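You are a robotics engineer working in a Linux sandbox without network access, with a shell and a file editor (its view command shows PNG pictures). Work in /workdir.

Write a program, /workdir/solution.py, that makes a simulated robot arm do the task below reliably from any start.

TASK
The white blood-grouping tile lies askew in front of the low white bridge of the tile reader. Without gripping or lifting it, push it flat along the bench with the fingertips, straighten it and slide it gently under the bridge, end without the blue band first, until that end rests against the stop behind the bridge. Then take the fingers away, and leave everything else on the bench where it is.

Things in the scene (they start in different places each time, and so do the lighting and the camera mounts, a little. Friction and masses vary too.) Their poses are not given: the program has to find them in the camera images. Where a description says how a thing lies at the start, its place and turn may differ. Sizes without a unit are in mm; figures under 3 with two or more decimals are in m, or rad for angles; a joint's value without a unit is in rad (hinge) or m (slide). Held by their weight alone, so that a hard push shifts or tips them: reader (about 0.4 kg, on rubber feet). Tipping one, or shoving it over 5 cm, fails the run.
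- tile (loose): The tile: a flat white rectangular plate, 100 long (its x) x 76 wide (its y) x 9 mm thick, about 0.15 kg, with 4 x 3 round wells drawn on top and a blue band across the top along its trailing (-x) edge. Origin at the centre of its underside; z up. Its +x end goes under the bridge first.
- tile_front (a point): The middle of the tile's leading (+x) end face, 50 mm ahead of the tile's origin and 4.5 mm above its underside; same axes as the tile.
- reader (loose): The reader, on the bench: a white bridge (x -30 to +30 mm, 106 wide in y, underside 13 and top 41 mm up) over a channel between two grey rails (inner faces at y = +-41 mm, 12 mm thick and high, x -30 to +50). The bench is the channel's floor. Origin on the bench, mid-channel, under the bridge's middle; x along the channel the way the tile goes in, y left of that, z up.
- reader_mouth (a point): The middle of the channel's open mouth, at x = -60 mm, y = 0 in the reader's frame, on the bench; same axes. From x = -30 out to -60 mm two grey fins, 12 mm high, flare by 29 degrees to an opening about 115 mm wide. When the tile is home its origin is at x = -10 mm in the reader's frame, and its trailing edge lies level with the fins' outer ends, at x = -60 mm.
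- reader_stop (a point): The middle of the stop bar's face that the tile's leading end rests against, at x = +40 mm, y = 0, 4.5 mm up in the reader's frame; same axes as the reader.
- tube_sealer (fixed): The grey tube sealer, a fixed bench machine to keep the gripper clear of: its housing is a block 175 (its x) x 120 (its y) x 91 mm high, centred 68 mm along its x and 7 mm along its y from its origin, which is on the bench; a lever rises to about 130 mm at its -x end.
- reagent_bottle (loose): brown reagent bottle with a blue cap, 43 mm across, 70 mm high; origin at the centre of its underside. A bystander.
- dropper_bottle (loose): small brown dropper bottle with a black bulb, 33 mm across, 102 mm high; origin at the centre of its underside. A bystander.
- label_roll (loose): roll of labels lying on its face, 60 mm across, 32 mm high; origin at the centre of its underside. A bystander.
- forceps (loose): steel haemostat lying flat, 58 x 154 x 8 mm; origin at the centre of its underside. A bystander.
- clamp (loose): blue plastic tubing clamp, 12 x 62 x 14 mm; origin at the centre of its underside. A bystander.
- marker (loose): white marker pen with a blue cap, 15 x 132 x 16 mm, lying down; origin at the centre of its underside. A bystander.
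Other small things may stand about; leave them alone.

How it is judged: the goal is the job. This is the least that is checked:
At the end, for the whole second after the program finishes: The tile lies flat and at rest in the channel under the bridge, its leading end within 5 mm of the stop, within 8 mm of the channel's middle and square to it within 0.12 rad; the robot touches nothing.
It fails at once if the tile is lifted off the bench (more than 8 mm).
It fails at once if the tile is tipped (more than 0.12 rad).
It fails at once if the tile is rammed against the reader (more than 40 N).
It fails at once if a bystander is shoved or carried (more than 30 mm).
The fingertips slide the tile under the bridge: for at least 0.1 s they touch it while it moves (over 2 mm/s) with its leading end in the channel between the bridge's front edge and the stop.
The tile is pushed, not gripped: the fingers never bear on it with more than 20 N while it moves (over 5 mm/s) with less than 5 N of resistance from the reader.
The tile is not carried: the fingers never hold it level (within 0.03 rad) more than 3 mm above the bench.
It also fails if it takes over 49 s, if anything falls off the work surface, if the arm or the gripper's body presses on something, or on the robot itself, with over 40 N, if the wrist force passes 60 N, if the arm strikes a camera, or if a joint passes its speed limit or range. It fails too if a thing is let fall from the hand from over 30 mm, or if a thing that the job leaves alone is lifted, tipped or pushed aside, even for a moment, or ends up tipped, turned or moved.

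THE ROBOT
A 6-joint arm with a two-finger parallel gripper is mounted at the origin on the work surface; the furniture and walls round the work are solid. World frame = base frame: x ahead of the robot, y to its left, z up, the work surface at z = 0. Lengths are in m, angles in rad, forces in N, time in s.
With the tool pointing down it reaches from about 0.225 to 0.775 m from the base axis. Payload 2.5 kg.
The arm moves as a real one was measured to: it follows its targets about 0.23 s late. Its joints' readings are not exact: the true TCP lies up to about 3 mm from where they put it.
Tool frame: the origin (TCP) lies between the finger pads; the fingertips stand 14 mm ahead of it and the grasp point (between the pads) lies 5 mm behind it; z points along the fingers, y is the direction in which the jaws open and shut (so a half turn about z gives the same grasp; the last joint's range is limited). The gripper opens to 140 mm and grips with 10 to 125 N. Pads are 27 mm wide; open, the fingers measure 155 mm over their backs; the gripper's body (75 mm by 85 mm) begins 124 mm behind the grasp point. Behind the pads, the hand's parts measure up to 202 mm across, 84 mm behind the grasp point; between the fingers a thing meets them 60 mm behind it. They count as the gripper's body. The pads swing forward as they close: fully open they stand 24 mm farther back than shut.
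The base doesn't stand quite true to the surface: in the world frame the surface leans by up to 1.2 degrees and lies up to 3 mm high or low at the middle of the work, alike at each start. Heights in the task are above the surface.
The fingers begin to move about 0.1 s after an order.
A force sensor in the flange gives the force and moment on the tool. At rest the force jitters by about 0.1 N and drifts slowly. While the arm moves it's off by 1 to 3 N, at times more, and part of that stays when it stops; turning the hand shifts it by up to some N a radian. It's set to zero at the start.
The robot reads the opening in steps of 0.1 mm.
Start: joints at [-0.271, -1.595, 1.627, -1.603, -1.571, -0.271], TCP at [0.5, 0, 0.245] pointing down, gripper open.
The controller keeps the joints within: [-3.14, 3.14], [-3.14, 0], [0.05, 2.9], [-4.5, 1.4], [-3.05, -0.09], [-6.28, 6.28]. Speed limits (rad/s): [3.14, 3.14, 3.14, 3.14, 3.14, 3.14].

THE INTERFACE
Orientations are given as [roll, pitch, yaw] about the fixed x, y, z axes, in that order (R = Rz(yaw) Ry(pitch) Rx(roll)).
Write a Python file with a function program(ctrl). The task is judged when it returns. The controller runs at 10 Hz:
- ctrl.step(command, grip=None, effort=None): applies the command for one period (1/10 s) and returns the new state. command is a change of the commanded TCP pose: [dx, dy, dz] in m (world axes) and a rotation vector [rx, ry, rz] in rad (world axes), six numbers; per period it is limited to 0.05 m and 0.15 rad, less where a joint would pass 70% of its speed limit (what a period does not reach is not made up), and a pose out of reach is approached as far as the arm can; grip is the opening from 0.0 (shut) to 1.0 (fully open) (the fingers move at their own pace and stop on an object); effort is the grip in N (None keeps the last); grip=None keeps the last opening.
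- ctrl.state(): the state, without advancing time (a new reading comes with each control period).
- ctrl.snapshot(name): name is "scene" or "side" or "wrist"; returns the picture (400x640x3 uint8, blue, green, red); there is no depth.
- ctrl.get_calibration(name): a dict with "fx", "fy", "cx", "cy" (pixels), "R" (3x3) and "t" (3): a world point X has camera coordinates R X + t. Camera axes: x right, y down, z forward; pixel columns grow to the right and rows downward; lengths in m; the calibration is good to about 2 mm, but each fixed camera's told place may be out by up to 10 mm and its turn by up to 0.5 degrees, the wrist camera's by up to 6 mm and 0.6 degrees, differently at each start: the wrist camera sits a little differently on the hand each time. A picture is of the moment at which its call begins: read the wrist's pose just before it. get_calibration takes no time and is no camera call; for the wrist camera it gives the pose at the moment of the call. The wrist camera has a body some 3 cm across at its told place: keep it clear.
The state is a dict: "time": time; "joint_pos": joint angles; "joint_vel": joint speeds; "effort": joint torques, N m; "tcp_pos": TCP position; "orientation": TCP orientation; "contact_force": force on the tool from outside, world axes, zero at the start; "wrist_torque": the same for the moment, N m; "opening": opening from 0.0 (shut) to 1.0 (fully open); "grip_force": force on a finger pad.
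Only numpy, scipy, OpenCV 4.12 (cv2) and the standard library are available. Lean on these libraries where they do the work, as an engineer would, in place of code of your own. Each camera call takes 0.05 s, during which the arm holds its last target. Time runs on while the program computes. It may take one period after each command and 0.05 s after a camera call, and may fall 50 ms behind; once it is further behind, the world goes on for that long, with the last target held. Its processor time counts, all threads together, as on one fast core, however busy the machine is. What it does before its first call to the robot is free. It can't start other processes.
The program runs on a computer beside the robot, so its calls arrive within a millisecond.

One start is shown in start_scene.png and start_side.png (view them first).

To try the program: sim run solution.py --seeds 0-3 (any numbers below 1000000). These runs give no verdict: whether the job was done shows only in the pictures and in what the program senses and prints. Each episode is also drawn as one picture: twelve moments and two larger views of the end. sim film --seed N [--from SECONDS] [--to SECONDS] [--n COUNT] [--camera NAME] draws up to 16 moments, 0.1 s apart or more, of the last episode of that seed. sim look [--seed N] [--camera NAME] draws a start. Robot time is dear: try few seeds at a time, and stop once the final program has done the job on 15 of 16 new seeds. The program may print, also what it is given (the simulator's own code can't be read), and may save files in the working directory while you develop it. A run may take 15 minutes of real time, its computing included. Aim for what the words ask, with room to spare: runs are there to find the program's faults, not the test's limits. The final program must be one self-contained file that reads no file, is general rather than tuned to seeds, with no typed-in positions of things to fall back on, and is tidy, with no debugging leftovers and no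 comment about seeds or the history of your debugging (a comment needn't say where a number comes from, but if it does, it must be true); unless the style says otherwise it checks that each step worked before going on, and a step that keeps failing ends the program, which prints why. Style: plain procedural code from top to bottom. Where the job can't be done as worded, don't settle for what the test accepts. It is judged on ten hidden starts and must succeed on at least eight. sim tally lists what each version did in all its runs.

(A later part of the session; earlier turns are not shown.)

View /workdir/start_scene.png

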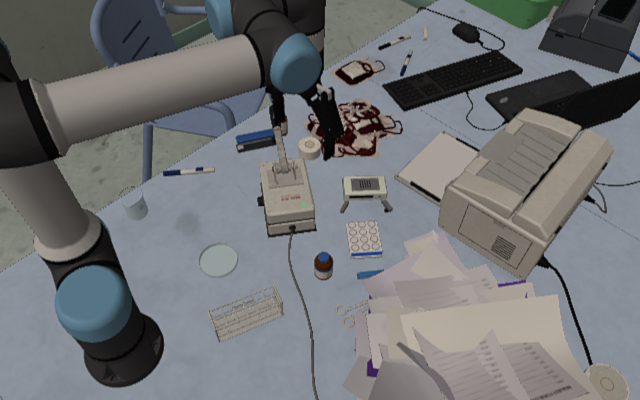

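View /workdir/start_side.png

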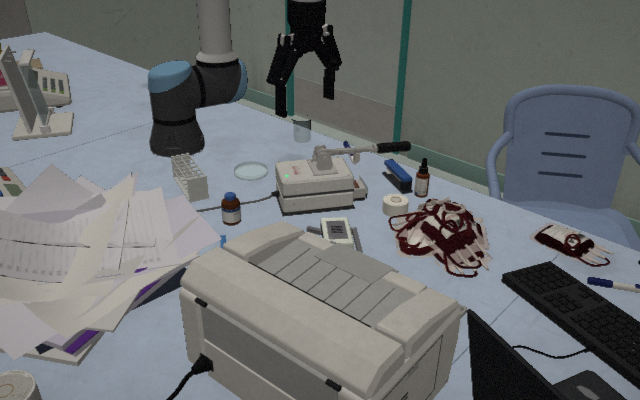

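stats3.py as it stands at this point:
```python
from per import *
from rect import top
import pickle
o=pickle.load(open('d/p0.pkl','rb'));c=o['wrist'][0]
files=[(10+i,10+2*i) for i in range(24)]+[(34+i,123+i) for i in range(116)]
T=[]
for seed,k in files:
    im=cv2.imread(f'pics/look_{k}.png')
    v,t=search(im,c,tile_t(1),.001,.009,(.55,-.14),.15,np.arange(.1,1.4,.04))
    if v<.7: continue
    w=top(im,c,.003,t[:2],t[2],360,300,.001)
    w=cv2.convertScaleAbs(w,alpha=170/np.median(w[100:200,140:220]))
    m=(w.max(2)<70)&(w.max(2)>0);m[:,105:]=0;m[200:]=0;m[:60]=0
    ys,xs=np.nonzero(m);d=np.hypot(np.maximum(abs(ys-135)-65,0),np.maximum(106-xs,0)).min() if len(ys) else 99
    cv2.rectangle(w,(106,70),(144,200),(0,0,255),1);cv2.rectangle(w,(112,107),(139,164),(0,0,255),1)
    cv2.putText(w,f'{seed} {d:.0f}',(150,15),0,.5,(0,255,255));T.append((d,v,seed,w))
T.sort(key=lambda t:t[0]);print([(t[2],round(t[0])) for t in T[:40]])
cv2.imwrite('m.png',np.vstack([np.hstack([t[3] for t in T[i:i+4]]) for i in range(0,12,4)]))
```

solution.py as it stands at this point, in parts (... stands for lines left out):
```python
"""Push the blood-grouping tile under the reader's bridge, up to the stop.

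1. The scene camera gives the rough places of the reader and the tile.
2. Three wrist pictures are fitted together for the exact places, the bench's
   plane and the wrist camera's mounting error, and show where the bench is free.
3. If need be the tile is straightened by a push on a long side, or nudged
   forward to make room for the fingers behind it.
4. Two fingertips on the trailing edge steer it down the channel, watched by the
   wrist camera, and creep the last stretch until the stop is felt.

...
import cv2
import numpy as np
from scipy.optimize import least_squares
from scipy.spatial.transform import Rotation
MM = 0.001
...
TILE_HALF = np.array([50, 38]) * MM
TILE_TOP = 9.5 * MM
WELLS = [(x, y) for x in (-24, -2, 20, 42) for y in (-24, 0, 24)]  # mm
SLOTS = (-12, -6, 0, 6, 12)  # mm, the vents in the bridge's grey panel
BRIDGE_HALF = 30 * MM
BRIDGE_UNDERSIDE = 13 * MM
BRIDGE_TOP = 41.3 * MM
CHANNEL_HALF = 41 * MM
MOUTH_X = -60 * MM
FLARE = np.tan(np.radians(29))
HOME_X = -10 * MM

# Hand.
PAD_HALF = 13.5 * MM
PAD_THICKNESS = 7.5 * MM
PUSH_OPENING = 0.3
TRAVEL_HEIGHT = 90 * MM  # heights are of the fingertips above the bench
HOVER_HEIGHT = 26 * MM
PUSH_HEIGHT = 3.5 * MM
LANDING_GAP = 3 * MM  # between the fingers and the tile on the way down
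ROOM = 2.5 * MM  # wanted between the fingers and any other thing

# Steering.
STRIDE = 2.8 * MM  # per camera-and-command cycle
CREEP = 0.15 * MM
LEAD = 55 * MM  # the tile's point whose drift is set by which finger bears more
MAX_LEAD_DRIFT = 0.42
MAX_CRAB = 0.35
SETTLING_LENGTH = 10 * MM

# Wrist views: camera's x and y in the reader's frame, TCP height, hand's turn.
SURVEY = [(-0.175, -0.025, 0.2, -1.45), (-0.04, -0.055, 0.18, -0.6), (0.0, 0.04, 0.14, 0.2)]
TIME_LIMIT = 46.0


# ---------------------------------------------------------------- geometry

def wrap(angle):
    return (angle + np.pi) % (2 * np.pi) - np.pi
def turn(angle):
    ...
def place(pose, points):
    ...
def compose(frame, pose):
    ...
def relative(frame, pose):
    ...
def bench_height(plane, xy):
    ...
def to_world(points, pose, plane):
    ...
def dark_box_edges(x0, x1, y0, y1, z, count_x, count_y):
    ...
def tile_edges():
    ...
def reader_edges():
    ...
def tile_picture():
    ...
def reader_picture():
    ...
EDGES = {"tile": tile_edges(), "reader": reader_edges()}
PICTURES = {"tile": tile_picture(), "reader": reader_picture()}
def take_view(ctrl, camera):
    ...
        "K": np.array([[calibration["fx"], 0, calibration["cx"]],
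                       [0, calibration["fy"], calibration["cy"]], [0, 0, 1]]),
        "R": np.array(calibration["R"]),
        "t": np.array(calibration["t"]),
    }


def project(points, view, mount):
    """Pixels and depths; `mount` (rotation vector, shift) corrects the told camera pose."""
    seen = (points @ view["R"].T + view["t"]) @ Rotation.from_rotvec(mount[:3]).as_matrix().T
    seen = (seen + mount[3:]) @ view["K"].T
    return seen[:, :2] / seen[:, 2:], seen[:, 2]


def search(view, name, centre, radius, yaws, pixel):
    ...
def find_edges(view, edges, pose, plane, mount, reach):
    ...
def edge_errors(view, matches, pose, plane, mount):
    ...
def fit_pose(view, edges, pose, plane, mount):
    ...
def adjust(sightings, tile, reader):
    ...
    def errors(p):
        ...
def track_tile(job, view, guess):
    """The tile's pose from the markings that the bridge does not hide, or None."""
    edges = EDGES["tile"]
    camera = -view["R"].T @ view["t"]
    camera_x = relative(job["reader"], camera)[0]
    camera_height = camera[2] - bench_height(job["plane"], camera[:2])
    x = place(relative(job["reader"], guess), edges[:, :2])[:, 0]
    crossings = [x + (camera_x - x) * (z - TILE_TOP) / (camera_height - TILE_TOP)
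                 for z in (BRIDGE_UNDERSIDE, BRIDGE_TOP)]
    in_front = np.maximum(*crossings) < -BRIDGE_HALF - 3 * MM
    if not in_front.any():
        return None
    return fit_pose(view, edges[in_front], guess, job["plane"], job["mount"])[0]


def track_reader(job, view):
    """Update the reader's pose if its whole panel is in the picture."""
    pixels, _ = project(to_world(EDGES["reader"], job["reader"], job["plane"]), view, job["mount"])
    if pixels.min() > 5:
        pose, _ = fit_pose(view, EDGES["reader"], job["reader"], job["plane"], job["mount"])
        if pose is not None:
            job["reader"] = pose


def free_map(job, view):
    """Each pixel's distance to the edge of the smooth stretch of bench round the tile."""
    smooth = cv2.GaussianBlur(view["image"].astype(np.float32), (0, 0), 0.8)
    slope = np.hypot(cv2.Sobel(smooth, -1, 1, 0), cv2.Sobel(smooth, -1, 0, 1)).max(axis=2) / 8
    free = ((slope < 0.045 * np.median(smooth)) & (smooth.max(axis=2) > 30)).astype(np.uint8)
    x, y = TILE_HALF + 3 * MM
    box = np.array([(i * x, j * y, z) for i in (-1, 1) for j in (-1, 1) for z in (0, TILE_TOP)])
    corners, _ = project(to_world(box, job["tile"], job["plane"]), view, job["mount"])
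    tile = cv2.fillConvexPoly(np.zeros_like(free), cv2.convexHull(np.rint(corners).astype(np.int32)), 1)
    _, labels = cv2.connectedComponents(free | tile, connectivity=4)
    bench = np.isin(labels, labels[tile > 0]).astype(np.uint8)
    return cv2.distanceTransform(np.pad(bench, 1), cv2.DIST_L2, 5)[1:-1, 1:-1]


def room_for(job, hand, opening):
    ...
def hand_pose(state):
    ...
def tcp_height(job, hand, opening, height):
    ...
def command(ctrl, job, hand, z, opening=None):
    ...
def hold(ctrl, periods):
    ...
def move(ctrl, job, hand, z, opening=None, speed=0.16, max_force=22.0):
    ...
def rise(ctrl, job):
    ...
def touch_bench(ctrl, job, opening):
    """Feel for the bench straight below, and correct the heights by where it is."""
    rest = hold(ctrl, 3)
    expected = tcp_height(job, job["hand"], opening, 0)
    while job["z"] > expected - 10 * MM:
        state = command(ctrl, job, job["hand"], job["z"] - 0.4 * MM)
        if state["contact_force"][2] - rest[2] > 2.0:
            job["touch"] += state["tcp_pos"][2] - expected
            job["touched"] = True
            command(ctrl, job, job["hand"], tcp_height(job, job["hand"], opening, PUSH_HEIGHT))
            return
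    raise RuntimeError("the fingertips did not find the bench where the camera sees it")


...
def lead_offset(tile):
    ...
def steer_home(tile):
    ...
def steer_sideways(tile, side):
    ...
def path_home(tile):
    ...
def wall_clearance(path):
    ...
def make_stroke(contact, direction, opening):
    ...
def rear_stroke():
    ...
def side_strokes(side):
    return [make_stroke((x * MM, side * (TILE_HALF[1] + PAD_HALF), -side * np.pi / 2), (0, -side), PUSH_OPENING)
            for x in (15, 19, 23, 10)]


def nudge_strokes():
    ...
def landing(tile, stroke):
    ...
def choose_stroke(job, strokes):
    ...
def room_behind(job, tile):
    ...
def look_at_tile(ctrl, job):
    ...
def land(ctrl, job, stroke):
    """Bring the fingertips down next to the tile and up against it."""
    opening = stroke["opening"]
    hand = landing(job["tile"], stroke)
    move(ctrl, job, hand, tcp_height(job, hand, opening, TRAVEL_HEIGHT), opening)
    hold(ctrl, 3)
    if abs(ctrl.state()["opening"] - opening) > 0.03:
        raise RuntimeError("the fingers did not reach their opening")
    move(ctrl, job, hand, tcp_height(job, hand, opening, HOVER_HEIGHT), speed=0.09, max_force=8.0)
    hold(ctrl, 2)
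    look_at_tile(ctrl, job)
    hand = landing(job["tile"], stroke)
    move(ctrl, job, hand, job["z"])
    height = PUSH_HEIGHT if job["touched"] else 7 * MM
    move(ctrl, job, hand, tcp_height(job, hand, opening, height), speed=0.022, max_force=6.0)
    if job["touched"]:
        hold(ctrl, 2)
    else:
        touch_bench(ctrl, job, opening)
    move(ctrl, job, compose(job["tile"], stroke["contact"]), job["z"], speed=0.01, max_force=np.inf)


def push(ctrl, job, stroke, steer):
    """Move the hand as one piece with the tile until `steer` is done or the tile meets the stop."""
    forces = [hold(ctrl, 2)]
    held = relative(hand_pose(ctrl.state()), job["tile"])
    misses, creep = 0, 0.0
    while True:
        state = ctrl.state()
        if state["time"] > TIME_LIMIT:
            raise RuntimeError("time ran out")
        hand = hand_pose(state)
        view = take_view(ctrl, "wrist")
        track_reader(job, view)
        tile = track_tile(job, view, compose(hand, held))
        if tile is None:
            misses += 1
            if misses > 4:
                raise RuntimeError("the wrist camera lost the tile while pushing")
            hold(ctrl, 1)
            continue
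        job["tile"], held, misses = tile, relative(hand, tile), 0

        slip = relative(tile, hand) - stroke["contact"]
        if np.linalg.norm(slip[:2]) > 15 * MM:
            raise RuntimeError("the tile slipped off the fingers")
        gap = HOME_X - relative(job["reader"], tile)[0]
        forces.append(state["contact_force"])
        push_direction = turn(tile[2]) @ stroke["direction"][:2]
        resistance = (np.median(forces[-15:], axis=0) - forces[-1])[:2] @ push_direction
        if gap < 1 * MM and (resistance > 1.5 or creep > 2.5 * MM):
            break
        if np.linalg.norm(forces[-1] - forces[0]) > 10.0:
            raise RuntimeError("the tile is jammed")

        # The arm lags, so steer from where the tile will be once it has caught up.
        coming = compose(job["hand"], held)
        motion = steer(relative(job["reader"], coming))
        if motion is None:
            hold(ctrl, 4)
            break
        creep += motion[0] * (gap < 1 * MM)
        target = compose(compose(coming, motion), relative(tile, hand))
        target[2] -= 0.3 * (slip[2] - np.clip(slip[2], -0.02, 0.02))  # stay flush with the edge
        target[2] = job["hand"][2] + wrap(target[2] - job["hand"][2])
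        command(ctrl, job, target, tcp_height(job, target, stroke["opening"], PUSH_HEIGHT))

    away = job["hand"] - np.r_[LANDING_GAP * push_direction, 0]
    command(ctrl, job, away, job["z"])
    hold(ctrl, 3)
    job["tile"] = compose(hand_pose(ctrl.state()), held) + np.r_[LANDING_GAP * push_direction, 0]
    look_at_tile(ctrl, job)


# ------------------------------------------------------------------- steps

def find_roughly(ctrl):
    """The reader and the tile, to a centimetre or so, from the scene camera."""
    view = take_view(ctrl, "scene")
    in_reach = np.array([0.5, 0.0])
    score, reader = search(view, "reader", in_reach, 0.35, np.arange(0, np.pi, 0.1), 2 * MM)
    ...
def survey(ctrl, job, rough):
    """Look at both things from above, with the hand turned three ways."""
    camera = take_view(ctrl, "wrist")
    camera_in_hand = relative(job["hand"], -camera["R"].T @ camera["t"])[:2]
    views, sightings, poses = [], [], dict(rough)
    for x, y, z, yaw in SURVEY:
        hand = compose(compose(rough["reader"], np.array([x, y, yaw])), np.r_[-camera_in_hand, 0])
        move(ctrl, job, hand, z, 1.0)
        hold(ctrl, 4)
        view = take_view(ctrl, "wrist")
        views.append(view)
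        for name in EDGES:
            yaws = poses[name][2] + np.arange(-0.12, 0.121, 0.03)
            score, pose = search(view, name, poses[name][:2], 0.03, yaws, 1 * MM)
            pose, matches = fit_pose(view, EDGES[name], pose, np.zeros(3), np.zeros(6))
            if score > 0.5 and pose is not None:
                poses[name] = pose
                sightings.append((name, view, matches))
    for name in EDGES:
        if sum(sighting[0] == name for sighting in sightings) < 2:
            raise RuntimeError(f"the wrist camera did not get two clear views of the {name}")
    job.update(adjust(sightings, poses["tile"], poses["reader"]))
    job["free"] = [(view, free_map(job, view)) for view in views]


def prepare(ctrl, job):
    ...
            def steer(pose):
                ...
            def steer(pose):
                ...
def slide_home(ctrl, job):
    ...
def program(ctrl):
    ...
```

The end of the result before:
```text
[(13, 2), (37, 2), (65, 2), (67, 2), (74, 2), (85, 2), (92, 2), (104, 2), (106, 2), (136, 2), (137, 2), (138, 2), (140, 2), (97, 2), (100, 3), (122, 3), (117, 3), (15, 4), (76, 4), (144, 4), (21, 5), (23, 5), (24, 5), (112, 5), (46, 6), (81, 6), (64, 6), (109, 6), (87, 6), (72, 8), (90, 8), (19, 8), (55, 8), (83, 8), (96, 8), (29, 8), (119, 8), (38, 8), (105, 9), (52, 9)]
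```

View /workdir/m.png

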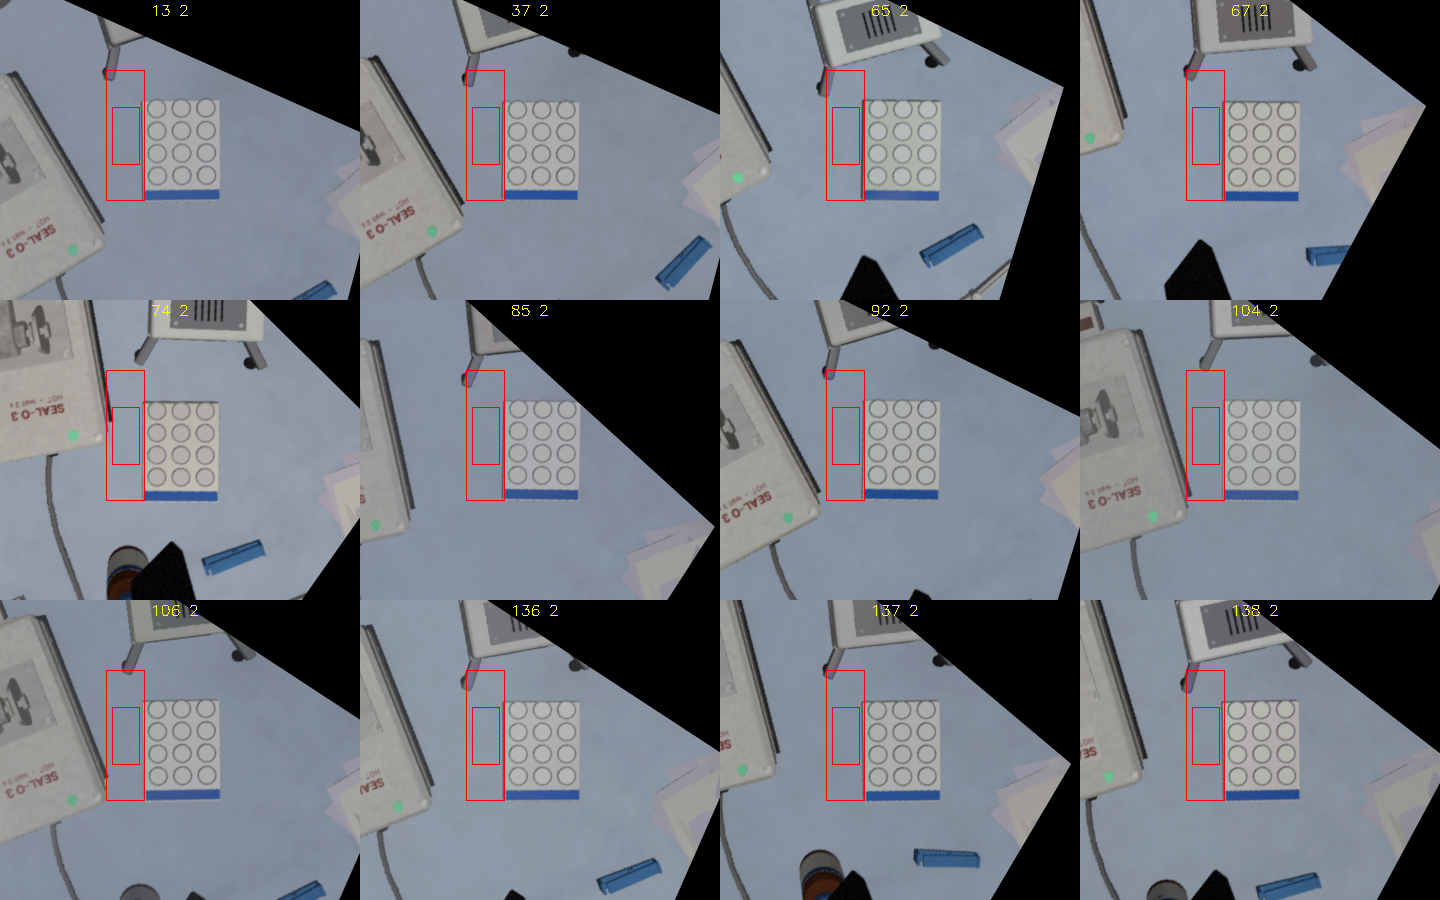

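```bash
cd /workdir; python3 - <<'E'
s=open('stats3.py').read()
s=s.replace("m=(w.max(2)<70)&(w.max(2)>0);m[:,105:]=0;m[200:]=0;m[:60]=0","m=(w.max(2)<60)&(cv2.erode(w.max(2),np.ones((7,7)))>0);m[:,135:]=0;m[190:]=0;m[:98]=0;m[:,100:][:104]=0")
s=s.replace("np.hypot(np.maximum(abs(ys-135)-65,0),np.maximum(106-xs,0))","np.hypot(np.maximum(abs(ys-135)-55,0),112-xs)")
s=s.replace("print([(t[2],round(t[0])) for t in T[:40]])","R={int(r[0]):r for r in np.load('d/rows.npy')};print([(t[2],round(t[0]),round(R[t[2]][4]+55*R[t[2]][5]) if t[2] in R else None) for t in T[:40]])")
open('stats3.py','w').write(s)
E
python3 stats3.py
```

View /workdir/m.png

```text
[(74, 1, 16), (100, 10, None), (23, 11, 4), (24, 11, -13), (81, 12, -16), (15, 14, -23), (19, 14, 8), (92, 14, -5), (52, 15, 1), (57, 15, 9), (143, 15, None), (55, 16, 24), (21, 17, 3), (37, 17, -7), (88, 17, 22), (36, 18, 14), (90, 18, -21), (96, 18, 21), (146, 18, None), (27, 20, -1), (40, 20, 11), (25, 21, 14), (145, 21, None), (79, 22, 16), (84, 22, -1), (30, 23, 2), (34, 26, 23), (39, 26, 2), (71, 26, 4), (141, 26, None), (13, 27, -5), (32, 27, 22), (54, 27, -17), (109, 27, None), (124, 27, None), (33, 29, -7), (50, 29, 3), (62, 30, 27), (104, 30, None), (66, 31, 10)]
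```

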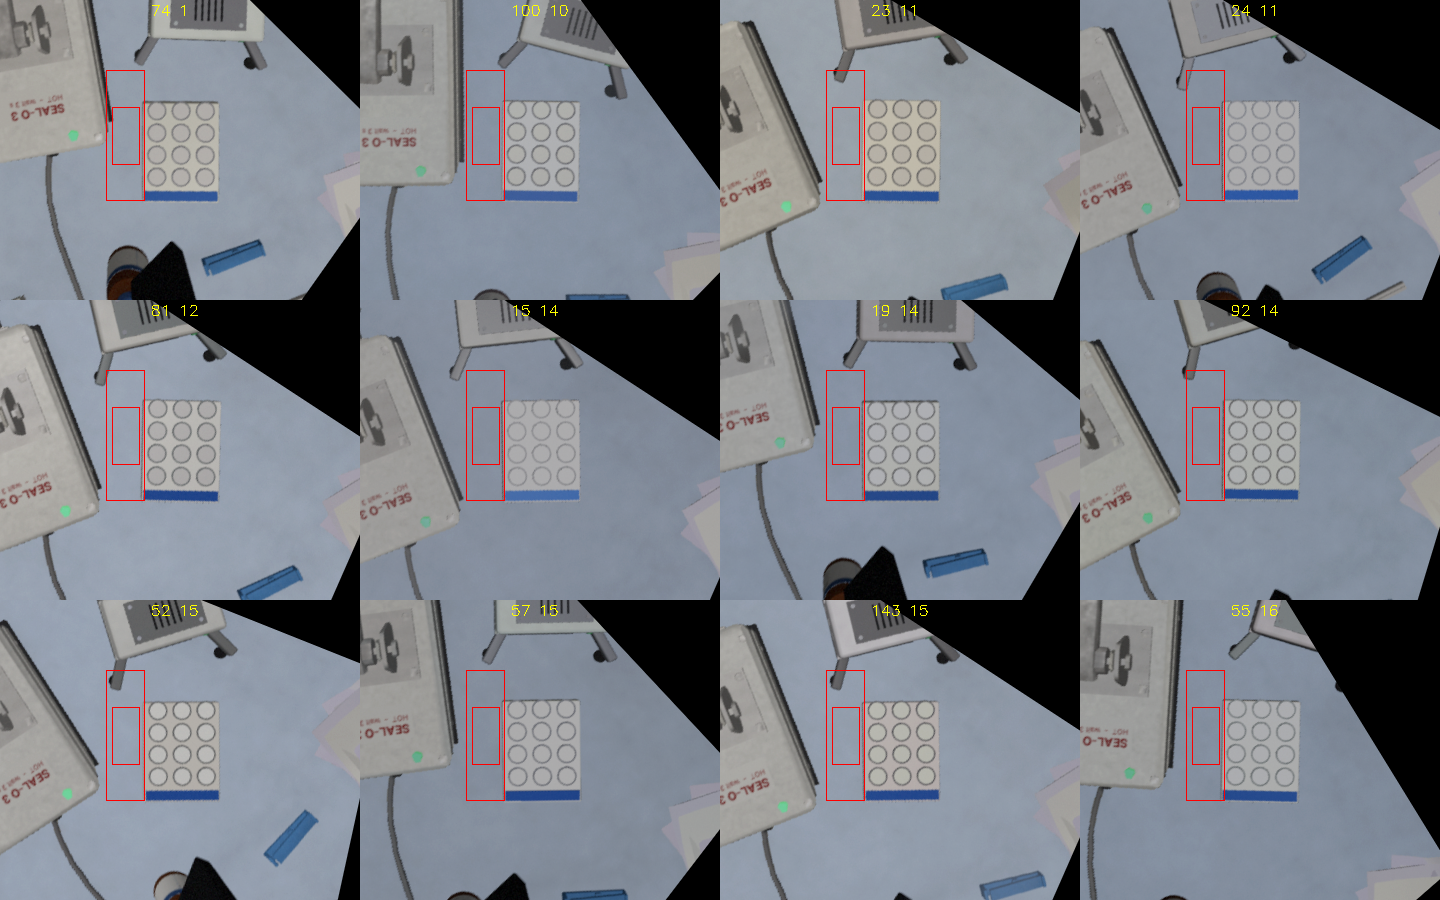

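```bash
cd /workdir; python3 - <<'E'
s=open('solution.py').read()
def rep(a,b):
    global s
    assert s.count(a)==1,a
    s=s.replace(a,b)
rep("2. Three wrist","2. Four wrist")
rep("TRAVEL_HEIGHT = 90","TRAVEL_HEIGHT = 105")
rep("PUSH_HEIGHT = 3.5 * MM\n","PUSH_HEIGHT = 3.5 * MM\nHEIGHT_DOUBT = 9 * MM  # until the bench has been touched\n")
a=s.index("# Wrist views");b=s.index("TIME_LIMIT =")
s=s[:a]+'''# Wrist views: a thing, the camera's x and y in its frame, the hand's turn, the TCP's height.
SURVEY = [("reader", -0.175, -0.025, -1.45, 0.20), ("reader", -0.04, -0.055, -0.6, 0.18),
          ("reader", 0.0, 0.04, 0.2, 0.15), ("tile", 0.015, 0.06, 0.0, 0.16)]
'''+s[b:]
rep('''def project(points''','''def camera_place(view):
    """The camera's planar pose (its yaw left at zero) and its z."""
    x, y, z = -view["R"].T @ view["t"]
    return np.array([x, y, 0.0]), z


def project(points''')
rep('''    camera = -view["R"].T @ view["t"]
''','''    camera, camera_z = camera_place(view)
''')
rep("camera[2] - bench","camera_z - bench")
rep("(70, 30)]","(75, 34)]")
rep("expected - 10 * MM","expected - HEIGHT_DOUBT")
rep("else 7 * MM","else HEIGHT_DOUBT")
rep("(15, 19, 23, 10)","(15, 19, 23, 8, 0)")
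rep("speed=0.09,","speed=0.11,")
rep('''    """Look at both things from above, with the hand turned three ways."""
    camera = take_view(ctrl, "wrist")
    camera_in_hand = relative(job["hand"], -camera["R"].T @ camera["t"])[:2]
''','''    """Look at both things from above, with the hand turned several ways."""
    camera, _ = camera_place(take_view(ctrl, "wrist"))
    camera_in_hand = relative(job["hand"], camera)[:2]
''')
rep('''    for x, y, z, yaw in SURVEY:
        hand = compose(compose(rough["reader"], np''','''    for anchor, x, y, yaw, z in SURVEY:
        hand = compose(compose(poses[anchor], np''')
rep('''def push(ctrl, job, stroke, steer):
    """Move''','''def drive(ctrl, job, stroke, steer):
    """Move''')
rep('''        gap = HOME_X - relative(job["reader"], tile)[0]
''','''        in_reader = relative(job["reader"], tile)
        gap = HOME_X - in_reader[0]
''')
rep('''            break
        if np.linalg.norm(forces[-1] - forces[0]) > 10.0:
            raise RuntimeError("the tile is jammed")
''','''            return
        if np.linalg.norm(forces[-1] - forces[0]) > 10.0 or wall_clearance([in_reader]) < -3 * MM:
            raise RuntimeError("the tile is jammed")
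''')
rep('''            hold(ctrl, 4)
            break
''','''            hold(ctrl, 4)
            job["tile"] = coming
            return
''')
a=s.index("    away = job");b=s.index("# ------------------------------------------------------------------- steps")
s=s[:a]+'''
def push(ctrl, job, stroke, steer):
    """Drive the tile, draw the fingers back from it whatever happened, and see where it lies."""
    try:
        drive(ctrl, job, stroke, steer)
    finally:
        back = turn(job["tile"][2]) @ stroke["direction"][:2] * LANDING_GAP
        command(ctrl, job, job["hand"] - np.r_[back, 0], job["z"])
        hold(ctrl, 3)
    look_at_tile(ctrl, job)


'''+s[b:]
open('solution.py','w').write(s)
E
(cat solution.py; echo VERBOSE=False; cat dbg_tail.py) > dbg.py; for s in 61 100 74 60; do sim run dbg.py --seeds $s; done
```

```text
seed 61: ran (34.15 s, 0.25 s of it while the program computed)
  peaks (forces smoothed over 0.04 s; joint_speed as a share of its limit): {'wrist_N': 7.05, 'joint_speed': 0.45}
  printed:
    sightings [('tile', 287, 0.21), ('reader', 126, 0.16), ('tile', 293, 0.24), ('reader', 126, 0.21), ('tile', 290, 0.22), ('reader', 126, 0.18), ('tile', 288, 0.18)]
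    plane -1.2177162540874513 [20.16  8.97] mount [-8.54  3.5   8.53 -2.48 -0.61 -0.15] reader [645.81 -56.21  83.98] tile rel [-139.93   18.06   26.71]
    t=6.2 land [  15.     51.5  -157.08] tile [-139.93   18.06   26.71] room 7.8 wall -15.8 touch 0.0
      pushed to t=15.6 tile [-137.09   -1.32    2.66] slip min [ 0.31 -1.   -0.47] max [ 0.36 -0.96 -0.39] wall inf dF [ 0.26 -0.13 -0.5 ] reader [-0.63  1.45  0.06] pred 0.8
    t=16.6 land [-63.5   0.    0. ] tile [-137.09   -1.32    2.66] room 21.6 wall 3.0 touch 2.7
      pushed to t=31.6 tile [-10.03   0.48   0.49] slip min [ 0.73  0.27 -0.59] max [ 0.94  0.45 -0.26] wall 1.4 dF [-2.    0.48  1.23] reader [-0.67 -0.25 -0.18] pred 0.9
    Tile home: 0.0 mm from the stop, 0.5 mm off the middle, 0.005 rad off square.
    saved 5 touch 0.00268838972509027
seed 61 drawn, picture: /workdir/pics/film_8_61.png
1 run
seed 100: ran (32.97 s, 0.32 s of it while the program computed)
  peaks (forces smoothed over 0.04 s; joint_speed as a share of its limit): {'wrist_N': 7.13, 'joint_speed': 0.45}
  printed:
    sightings [('tile', 296, 0.22), ('reader', 126, 0.19), ('tile', 296, 0.23), ('reader', 126, 0.16), ('tile', 291, 0.23), ('reader', 126, 0.17), ('tile', 296, 0.14)]
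    plane 0.026997567691143184 [16.49  7.48] mount [-4.51  3.16 11.42 -0.26  1.43  0.25] reader [656.1  -13.04  69.29] tile rel [-130.4     1.83   24.61]
    t=5.9 land [  15.     51.5  -157.08] tile [-130.4     1.83   24.61] room 3.5 wall 0.2 touch 0.0
      pushed to t=14.9 tile [-128.84   -7.1    13.23] slip min [ 0.46 -0.74 -0.57] max [ 0.48 -0.73 -0.55] wall inf dF [-0.09  0.21 -0.17] reader [-0.66  1.15  0.19] pred 0.6
    t=15.8 land [-63.5   0.    0. ] tile [-128.84   -7.1    13.23] room 37.5 wall 3.0 touch 0.7
      pushed to t=30.4 tile [-10.07   0.37   0.14] slip min [ 0.64  0.44 -0.6 ] max [ 0.72  0.54 -0.39] wall 1.4 dF [-2.23  0.52  1.03] reader [-0.47 -0.53 -0.05] pred 0.7
    Tile home: 0.1 mm from the stop, 0.4 mm off the middle, 0.001 rad off square.
    saved 6 touch 0.0007150725901166124
seed 100 drawn, picture: /workdir/pics/film_9_100.png
1 run
seed 74: ran (24.14 s, 0.24 s of it while the program computed)
  peaks (forces smoothed over 0.04 s; joint_speed as a share of its limit): {'wrist_N': 6.67, 'joint_speed': 0.33}
  printed:
    sightings [('tile', 296, 0.22), ('reader', 126, 0.21), ('tile', 296, 0.21), ('reader', 126, 0.15), ('tile', 293, 0.22), ('reader', 126, 0.17), ('tile', 296, 0.15)]
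    plane -3.641897553680126 [12.41  3.57] mount [-1.06  7.62  7.14 -0.17 -3.8  -0.66] reader [630.06 -41.26  75.15] tile rel [-145.65   16.18    3.23]
    t=6.0 land [-63.5   0.    0. ] tile [-145.65   16.18    3.23] room 5.4 wall 2.9 touch 0.0
      pushed to t=21.6 tile [-10.1   -0.14  -0.2 ] slip min [-0.01  0.13 -0.83] max [ 0.14  0.27 -0.57] wall 2.6 dF [-1.53  0.12  1.11] reader [ 0.22 -0.49 -0.34] pred 0.4
    Tile home: 0.1 mm from the stop, -0.1 mm off the middle, -0.002 rad off square.
    saved 7 touch 0.004299246356544028
seed 74 drawn, picture: /workdir/pics/film_10_74.png
1 run
seed 60: ran (39.53 s, 0.28 s of it while the program computed)
  peaks (forces smoothed over 0.04 s; joint_speed as a share of its limit): {'wrist_N': 9.53, 'joint_speed': 0.43}
  printed:
    sightings [('tile', 294, 0.22), ('reader', 126, 0.18), ('tile', 293, 0.21), ('reader', 126, 0.13), ('tile', 296, 0.19), ('reader', 126, 0.15), ('tile', 295, 0.16)]
    plane -0.10147610985767296 [16.68  4.69] mount [-2.08  3.19  9.6   3.93 -6.08 -0.79] reader [618.67 -57.45  90.01] tile rel [-132.34   -0.     29.51]
    t=6.2 land [  15.     51.5  -157.08] tile [-132.34   -0.     29.51] room 8.8 wall -1.5 touch 0.0
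      pushed to t=15.2 tile [-129.98  -10.1    17.16] slip min [ 0.35 -0.54 -0.54] max [ 0.36 -0.52 -0.51] wall inf dF [-0.34 -0.14 -0.28] reader [-0.44  0.9  -0.05] pred 0.5
    t=16.1 land [ -57.5     0.   -157.08] tile [-129.98  -10.1    17.16] room 3.8 wall 3.0 touch 1.2
      pushed to t=21.5 tile [-124.5    -8.89   17.63] slip min [ 0.3  -0.27 -0.42] max [ 0.31 -0.23 -0.07] wall inf dF [ 0.06 -0.24 -0.59] reader [-0.44  0.9  -0.05] pred 0.5
    t=22.4 land [-63.5   0.    0. ] tile [-124.5    -8.89   17.63] room 4.9 wall 3.0 touch 1.2
      pushed to t=37.0 tile [-10.03   0.66  -0.06] slip min [ 0.49  0.45 -0.51] max [ 0.57  0.59 -0.33] wall 1.8 dF [-2.15  0.19  0.28] reader [-0.4  -0.3   0.17] pred 0.6
    Tile home: 0.0 mm from the stop, 0.7 mm off the middle, -0.001 rad off square.
    saved 8 touch 0.0011555406754859988
seed 60 drawn, picture: /workdir/pics/film_11_60.png
1 run
```

```bash
cd /workdir; python3 - <<'E'
s=open('solution.py').read()
a=s.index("def track_reader");b=s.index("def free_map")
s=s[:a]+'''def track_reader(job, view):
    """Update the reader's pose once the tile is nearly home, when the camera is right above the bridge."""
    if relative(job["reader"], job["tile"])[0] > HOME_X - 20 * MM:
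        pose, _ = fit_pose(view, EDGES["reader"], job["reader"], job["plane"], job["mount"])
        if pose is not None:
            job["reader"] = pose


'''+s[b:]
open('solution.py','w').write(s)
E
sim film --seed 60 --from 12 --to 28 --n 12 --camera wrist
```

```text
picture: /workdir/pics/part_0_60.png
```

View /workdir/pics/part_0_60.png

```bash
cd /workdir; sim run solution.py --seeds 1000-1003
```

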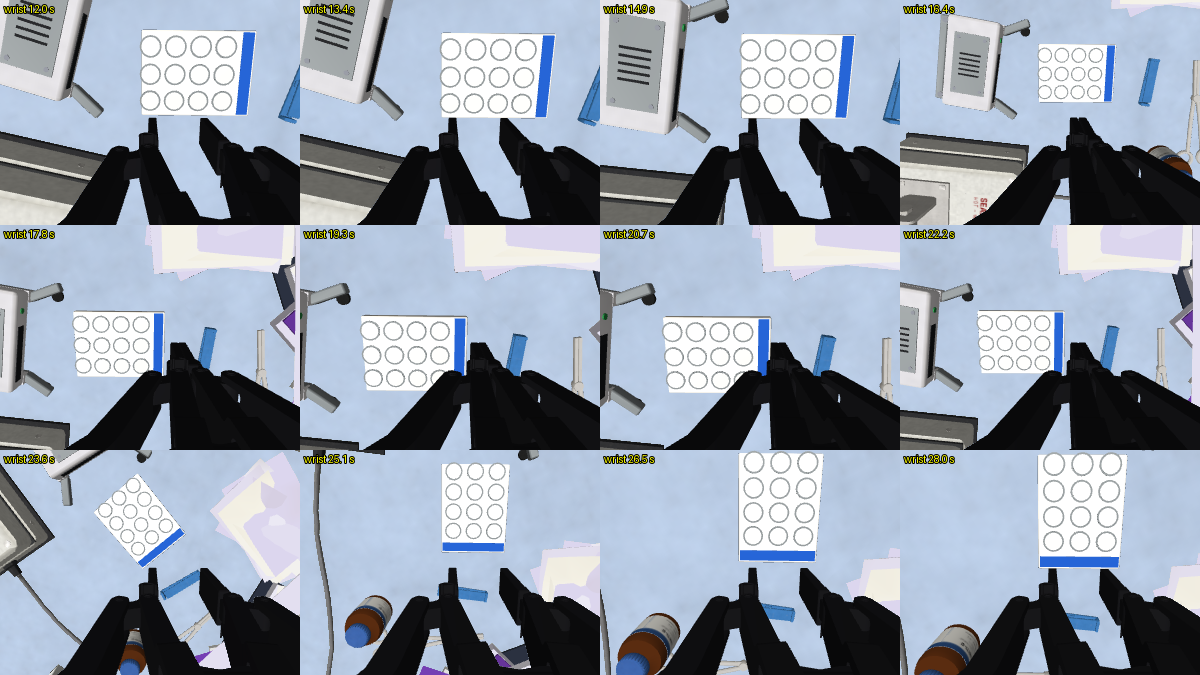

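```text
seed 1000: ran (25.35 s, 0.2 s of it while the program computed)
  peaks (forces smoothed over 0.04 s; joint_speed as a share of its limit): {'wrist_N': 8.39, 'joint_speed': 0.34}
  printed:
    Tile home: 0.1 mm from the stop, -0.0 mm off the middle, 0.001 rad off square.
seed 1001: ran (33.28 s, 0.18 s of it while the program computed)
  peaks (forces smoothed over 0.04 s; joint_speed as a share of its limit): {'wrist_N': 5.26, 'joint_speed': 0.39}
  printed:
    Tile home: 0.1 mm from the stop, 0.3 mm off the middle, 0.004 rad off square.
seed 1002: ran (25.62 s, 0.38 s of it while the program computed)
  peaks (forces smoothed over 0.04 s; joint_speed as a share of its limit): {'wrist_N': 6.27, 'joint_speed': 0.34}
  printed:
    Tile home: 0.0 mm from the stop, 0.1 mm off the middle, -0.001 rad off square.
seed 1003: ran (24.27 s, 0.33 s of it while the program computed)
  peaks (forces smoothed over 0.04 s; joint_speed as a share of its limit): {'wrist_N': 9.64, 'joint_speed': 0.34}
  printed:
    Tile home: 0.0 mm from the stop, 0.2 mm off the middle, -0.001 rad off square.
seed 1000 drawn, picture: /workdir/pics/film_15_1000.png
seed 1001 drawn, picture: /workdir/pics/film_15_1001.png
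seed 1002 drawn, picture: /workdir/pics/film_15_1002.png
seed 1003 drawn, picture: /workdir/pics/film_15_1003.png
4 run
```

```bash
cd /workdir; sim run solution.py --seeds 1004-1009 | grep -v drawn; sim run solution.py --seeds 1010-1015 | grep -v drawn; sim film --seed 1001 --n 2 --camera scene; ls pics | grep -v look
```

```text
seed 1004: ran (34.21 s, 0.21 s of it while the program computed)
  peaks (forces smoothed over 0.04 s; joint_speed as a share of its limit): {'wrist_N': 13.58, 'joint_speed': 0.41}
  printed:
    Tile home: 0.1 mm from the stop, 0.1 mm off the middle, 0.002 rad off square.
seed 1005: ran (25.29 s, 0.14 s of it while the program computed)
  peaks (forces smoothed over 0.04 s; joint_speed as a share of its limit): {'wrist_N': 8.9, 'joint_speed': 0.34}
  printed:
    Tile home: 0.1 mm from the stop, 0.1 mm off the middle, 0.001 rad off square.
seed 1006: ran (32.33 s, 0.28 s of it while the program computed)
  peaks (forces smoothed over 0.04 s; joint_speed as a share of its limit): {'wrist_N': 11.0, 'joint_speed': 0.41}
  printed:
    Tile home: 0.1 mm from the stop, -0.1 mm off the middle, -0.001 rad off square.
seed 1007: ran (24.28 s, 0.28 s of it while the program computed)
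  peaks (forces smoothed over 0.04 s; joint_speed as a share of its limit): {'wrist_N': 10.58, 'joint_speed': 0.34}
  printed:
    Tile home: 0.1 mm from the stop, 0.1 mm off the middle, 0.002 rad off square.
seed 1008: ran (25.39 s, 0.19 s of it while the program computed)
  peaks (forces smoothed over 0.04 s; joint_speed as a share of its limit): {'wrist_N': 9.42, 'joint_speed': 0.34}
  printed:
    Tile home: 0.1 mm from the stop, 0.1 mm off the middle, -0.001 rad off square.
seed 1009: ran (23.62 s, 0.22 s of it while the program computed)
  peaks (forces smoothed over 0.04 s; joint_speed as a share of its limit): {'wrist_N': 9.79, 'joint_speed': 0.35}
  printed:
    Tile home: 0.0 mm from the stop, 0.2 mm off the middle, -0.000 rad off square.
6 run
seed 1010: ran (22.61 s, 0.31 s of it while the program computed)
  peaks (forces smoothed over 0.04 s; joint_speed as a share of its limit): {'wrist_N': 7.64, 'joint_speed': 0.34}
  printed:
    Tile home: 0.2 mm from the stop, 0.3 mm off the middle, 0.002 rad off square.
seed 1011: ran (40.14 s, 0.09 s of it while the program computed)
  peaks (forces smoothed over 0.04 s; joint_speed as a share of its limit): {'wrist_N': 14.7, 'joint_speed': 0.44}
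  printed:
    Tile home: 0.1 mm from the stop, -0.0 mm off the middle, -0.002 rad off square.
seed 1012: ran (24.48 s, 0.23 s of it while the program computed)
  peaks (forces smoothed over 0.04 s; joint_speed as a share of its limit): {'wrist_N': 5.46, 'joint_speed': 0.34}
  printed:
    Tile home: 0.1 mm from the stop, 0.3 mm off the middle, 0.007 rad off square.
seed 1013: ran (24.69 s, 0.19 s of it while the program computed)
  peaks (forces smoothed over 0.04 s; joint_speed as a share of its limit): {'wrist_N': 5.87, 'joint_speed': 0.34}
  printed:
    Tile home: 0.0 mm from the stop, 0.1 mm off the middle, -0.003 rad off square.
seed 1014: ran (24.97 s, 0.17 s of it while the program computed)
  peaks (forces smoothed over 0.04 s; joint_speed as a share of its limit): {'wrist_N': 10.2, 'joint_speed': 0.34}
  printed:
    Tile home: 0.2 mm from the stop, 0.1 mm off the middle, -0.003 rad off square.
seed 1015: ran (24.97 s, 0.17 s of it while the program computed)
  peaks (forces smoothed over 0.04 s; joint_speed as a share of its limit): {'wrist_N': 9.47, 'joint_speed': 0.34}
  printed:
    Tile home: 0.0 mm from the stop, 0.1 mm off the middle, -0.002 rad off square.
6 run
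picture: /workdir/pics/part_1_1001.png
film_10_74.png
film_11_60.png
film_15_1000.png
film_15_1001.png
film_15_1002.png
film_15_1003.png
film_1_0.png
film_21_1004.png
film_21_1005.png
film_21_1006.png
film_21_1007.png
film_21_1008.png
film_21_1009.png
film_27_1010.png
film_27_1011.png
film_27_1012.png
film_27_1013.png
film_27_1014.png
film_27_1015.png
film_2_0.png
film_3_0.png
film_4_102.png
film_5_61.png
film_6_73.png
film_7_39.png
film_8_61.png
film_9_100.png
part_0_60.png
part_1_1001.png
```

```bash
cd /workdir; for s in $(seq 1000 1015); do sim film --seed $s --n 2 --camera scene; done > films.txt; python3 - <<'E'
import cv2,glob,numpy as np
E=[cv2.imread(glob.glob(f'pics/film_*_{s}.png')[0])[675:925,200:500] for s in range(1000,1016)]
cv2.imwrite('m.png',np.vstack([np.hstack(E[i:i+4]) for i in range(0,16,4)]))
D=[]
for l in open('films.txt'):
    im=cv2.imread(l.split()[-1]);w=im.shape[1]//4 if im.shape[1]>=1200 and im.shape[0]<300 else im.shape[1]//2
    a,b=im[:,:w],im[:,w:2*w]
    d=cv2.addWeighted(a,.35,cv2.absdiff(a,b),4,0);D.append(cv2.resize(d,(400,300)))
print(im.shape)
cv2.imwrite('m2.png',np.vstack([np.hstack(D[i:i+4]) for i in range(0,16,4)]))
E
sim tally; cat solution.py | sed -n '395,520p'
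```

View /workdir/m.png

View /workdir/m2.png

```text
(450, 1200, 3)
version 1, p0.py: 1 runs, on seeds 0; peak wrist force 0 N, highest fall 0 mm, largest shift of a thing to be left alone 0 mm
version 2, p1.py: 1 runs, on seeds 0; peak wrist force 26 N, highest fall 0 mm, largest shift of a thing to be left alone 0 mm
version 3, dbg.py: 1 runs, on seeds 0; peak wrist force 10 N, highest fall 0 mm, largest shift of a thing to be left alone 0 mm
version 4, dbg.py: 4 runs, on seeds 39,61,73,102; peak wrist force 12 N, highest fall 0 mm, largest shift of a thing to be left alone 0 mm
version 5, dbg.py: 4 runs, on seeds 60-61,74,100; peak wrist force 10 N, highest fall 0 mm, largest shift of a thing to be left alone 0 mm
version 6, solution.py as it stands: 16 runs, on seeds 1000-1015; peak wrist force 15 N, highest fall 0 mm, largest shift of a thing to be left alone 0 mm

def wall_clearance(path):
    """The least distance of the tile's long sides from the fins and the rails."""
    outline = [(x, y) for x in np.linspace(-1, 1, 21) for y in (-1, 1)] * TILE_HALF
    x, y = np.concatenate([place(pose, outline) for pose in path]).T
    half_width = CHANNEL_HALF + FLARE * np.maximum(-BRIDGE_HALF - x, 0)
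    return (half_width - abs(y))[x > MOUTH_X - 5 * MM].min(initial=np.inf)


# ----------------------------------------------------------------- strokes
# A stroke holds the hand's pose in the tile's frame when they touch, the
# direction of the push in that frame, and the gripper's opening.

def make_stroke(contact, direction, opening):
    return {"contact": np.array(contact, float), "direction": np.r_[direction, 0.0], "opening": opening}


def rear_stroke():
    return make_stroke((-TILE_HALF[0] - PAD_HALF, 0, 0), (1, 0), PUSH_OPENING)


def side_strokes(side):
    return [make_stroke((x * MM, side * (TILE_HALF[1] + PAD_HALF), -side * np.pi / 2), (0, -side), PUSH_OPENING)
            for x in (15, 19, 23, 8, 0)]


def nudge_strokes():
    """Shut fingers on the trailing edge, either way round."""
    ways = [(PAD_THICKNESS, -np.pi / 2), (PAD_HALF, 0)]
    return [make_stroke((-TILE_HALF[0] - depth, y * MM, yaw), (1, 0), 0.0)
            for depth, yaw in ways for y in (0, -5, 5)]


def landing(tile, stroke):
    return compose(tile, stroke["contact"] - LANDING_GAP * stroke["direction"])


def choose_stroke(job, strokes):
    """The first stroke with room to land, else the one with most room."""
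    rooms = [min(room_for(job, landing(job["tile"], s), s["opening"]), ROOM) for s in strokes]
    if max(rooms) < 0.5 * MM:
        raise RuntimeError("there is no room for the fingers beside the tile")
    return strokes[int(np.argmax(rooms))]


def room_behind(job, tile):
    """Clearance for landing behind the tile (in the reader's frame) and starting to steer it."""
    return min(room_for(job, landing(compose(job["reader"], pose), rear_stroke()), PUSH_OPENING)
               for pose in path_home(tile)[:9:2])


def look_at_tile(ctrl, job):
    for _ in range(3):
        view = take_view(ctrl, "wrist")
        track_reader(job, view)
        tile = track_tile(job, view, job["tile"])
        if tile is not None:
            job["tile"] = tile
            return
        hold(ctrl, 1)
    raise RuntimeError("the wrist camera lost the tile")


def land(ctrl, job, stroke):
    """Bring the fingertips down next to the tile and up against it."""
    opening = stroke["opening"]
    hand = landing(job["tile"], stroke)
    move(ctrl, job, hand, tcp_height(job, hand, opening, TRAVEL_HEIGHT), opening)
    hold(ctrl, 3)
    if abs(ctrl.state()["opening"] - opening) > 0.03:
        raise RuntimeError("the fingers did not reach their opening")
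    move(ctrl, job, hand, tcp_height(job, hand, opening, HOVER_HEIGHT), speed=0.11, max_force=8.0)
    hold(ctrl, 2)
    look_at_tile(ctrl, job)
    hand = landing(job["tile"], stroke)
    move(ctrl, job, hand, job["z"])
    height = PUSH_HEIGHT if job["touched"] else HEIGHT_DOUBT
    move(ctrl, job, hand, tcp_height(job, hand, opening, height), speed=0.022, max_force=6.0)
    if job["touched"]:
        hold(ctrl, 2)
    else:
        touch_bench(ctrl, job, opening)
    move(ctrl, job, compose(job["tile"], stroke["contact"]), job["z"], speed=0.01, max_force=np.inf)


def drive(ctrl, job, stroke, steer):
    """Move the hand as one piece with the tile until `steer` is done or the tile meets the stop."""
    forces = [hold(ctrl, 2)]
    held = relative(hand_pose(ctrl.state()), job["tile"])
    misses, creep = 0, 0.0
    while True:
        state = ctrl.state()
        if state["time"] > TIME_LIMIT:
            raise RuntimeError("time ran out")
        hand = hand_pose(state)
        view = take_view(ctrl, "wrist")
        track_reader(job, view)
        tile = track_tile(job, view, compose(hand, held))
        if tile is None:
            misses += 1
            if misses > 4:
                raise RuntimeError("the wrist camera lost the tile while pushing")
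            hold(ctrl, 1)
            continue
        job["tile"], held, misses = tile, relative(hand, tile), 0

        slip = relative(tile, hand) - stroke["contact"]
        if np.linalg.norm(slip[:2]) > 15 * MM:
            raise RuntimeError("the tile slipped off the fingers")
        in_reader = relative(job["reader"], tile)
        gap = HOME_X - in_reader[0]
        forces.append(state["contact_force"])
        push_direction = turn(tile[2]) @ stroke["direction"][:2]
        resistance = (np.median(forces[-15:], axis=0) - forces[-1])[:2] @ push_direction
        if gap < 1 * MM and (resistance > 1.5 or creep > 2.5 * MM):
            return
        if np.linalg.norm(forces[-1] - forces[0]) > 10.0 or wall_clearance([in_reader]) < -3 * MM:
            raise RuntimeError("the tile is jammed")

        # The arm lags, so steer from where the tile will be once it has caught up.
        coming = compose(job["hand"], held)
        motion = steer(relative(job["reader"], coming))
        if motion is None:
            hold(ctrl, 4)
            job["tile"] = coming
            return
```

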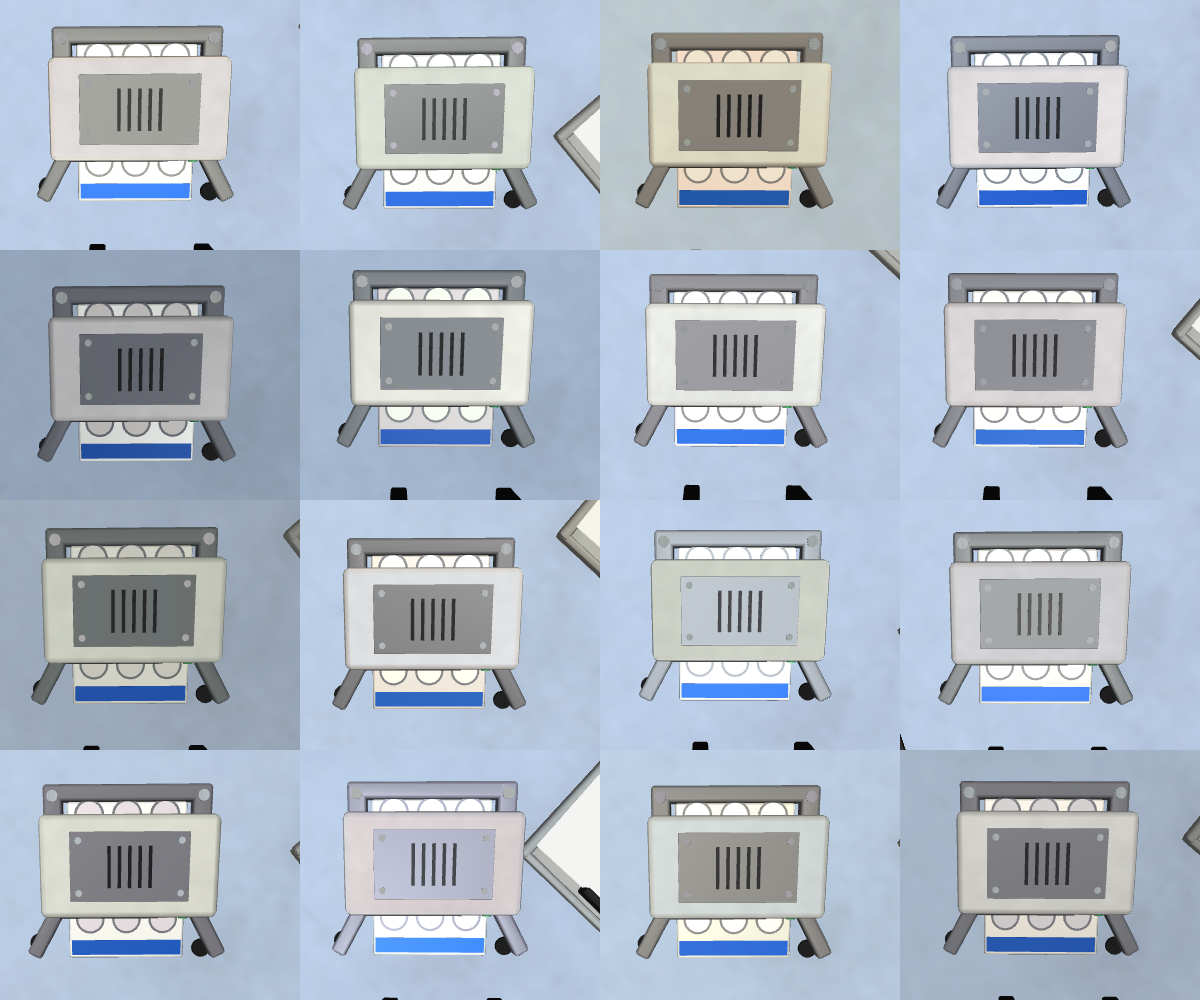

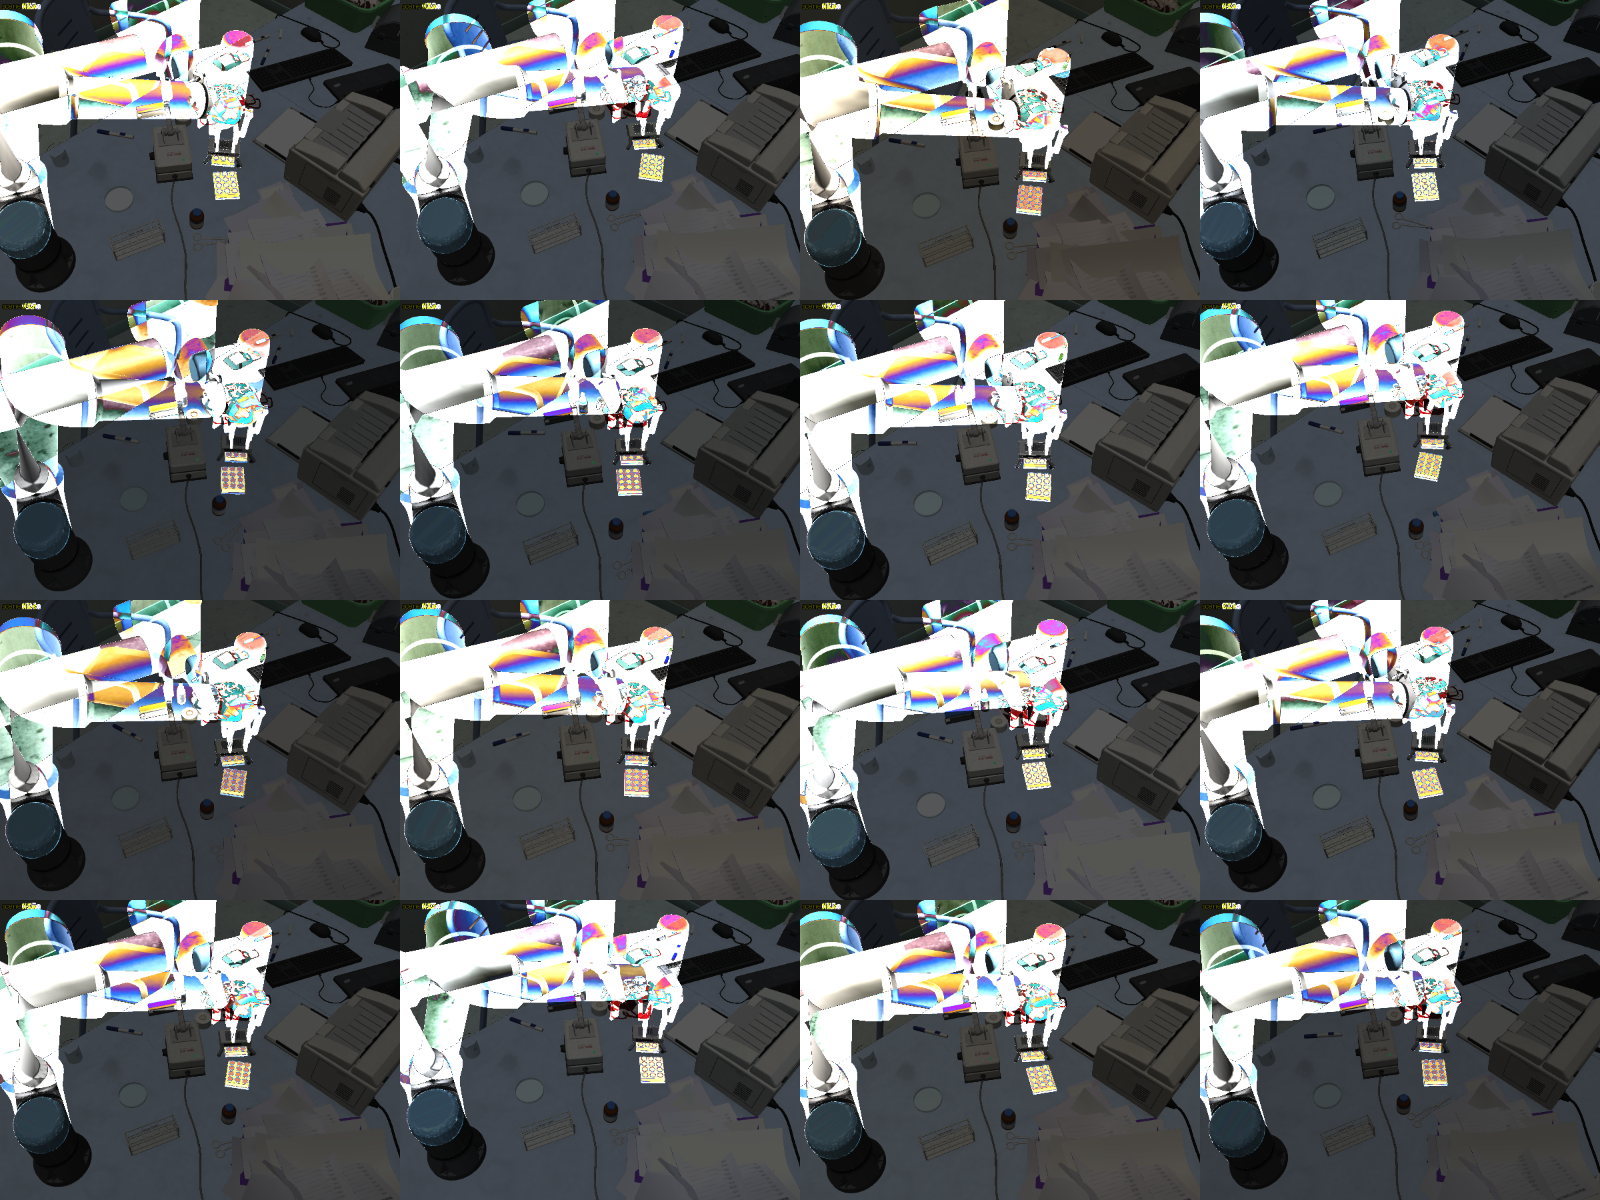

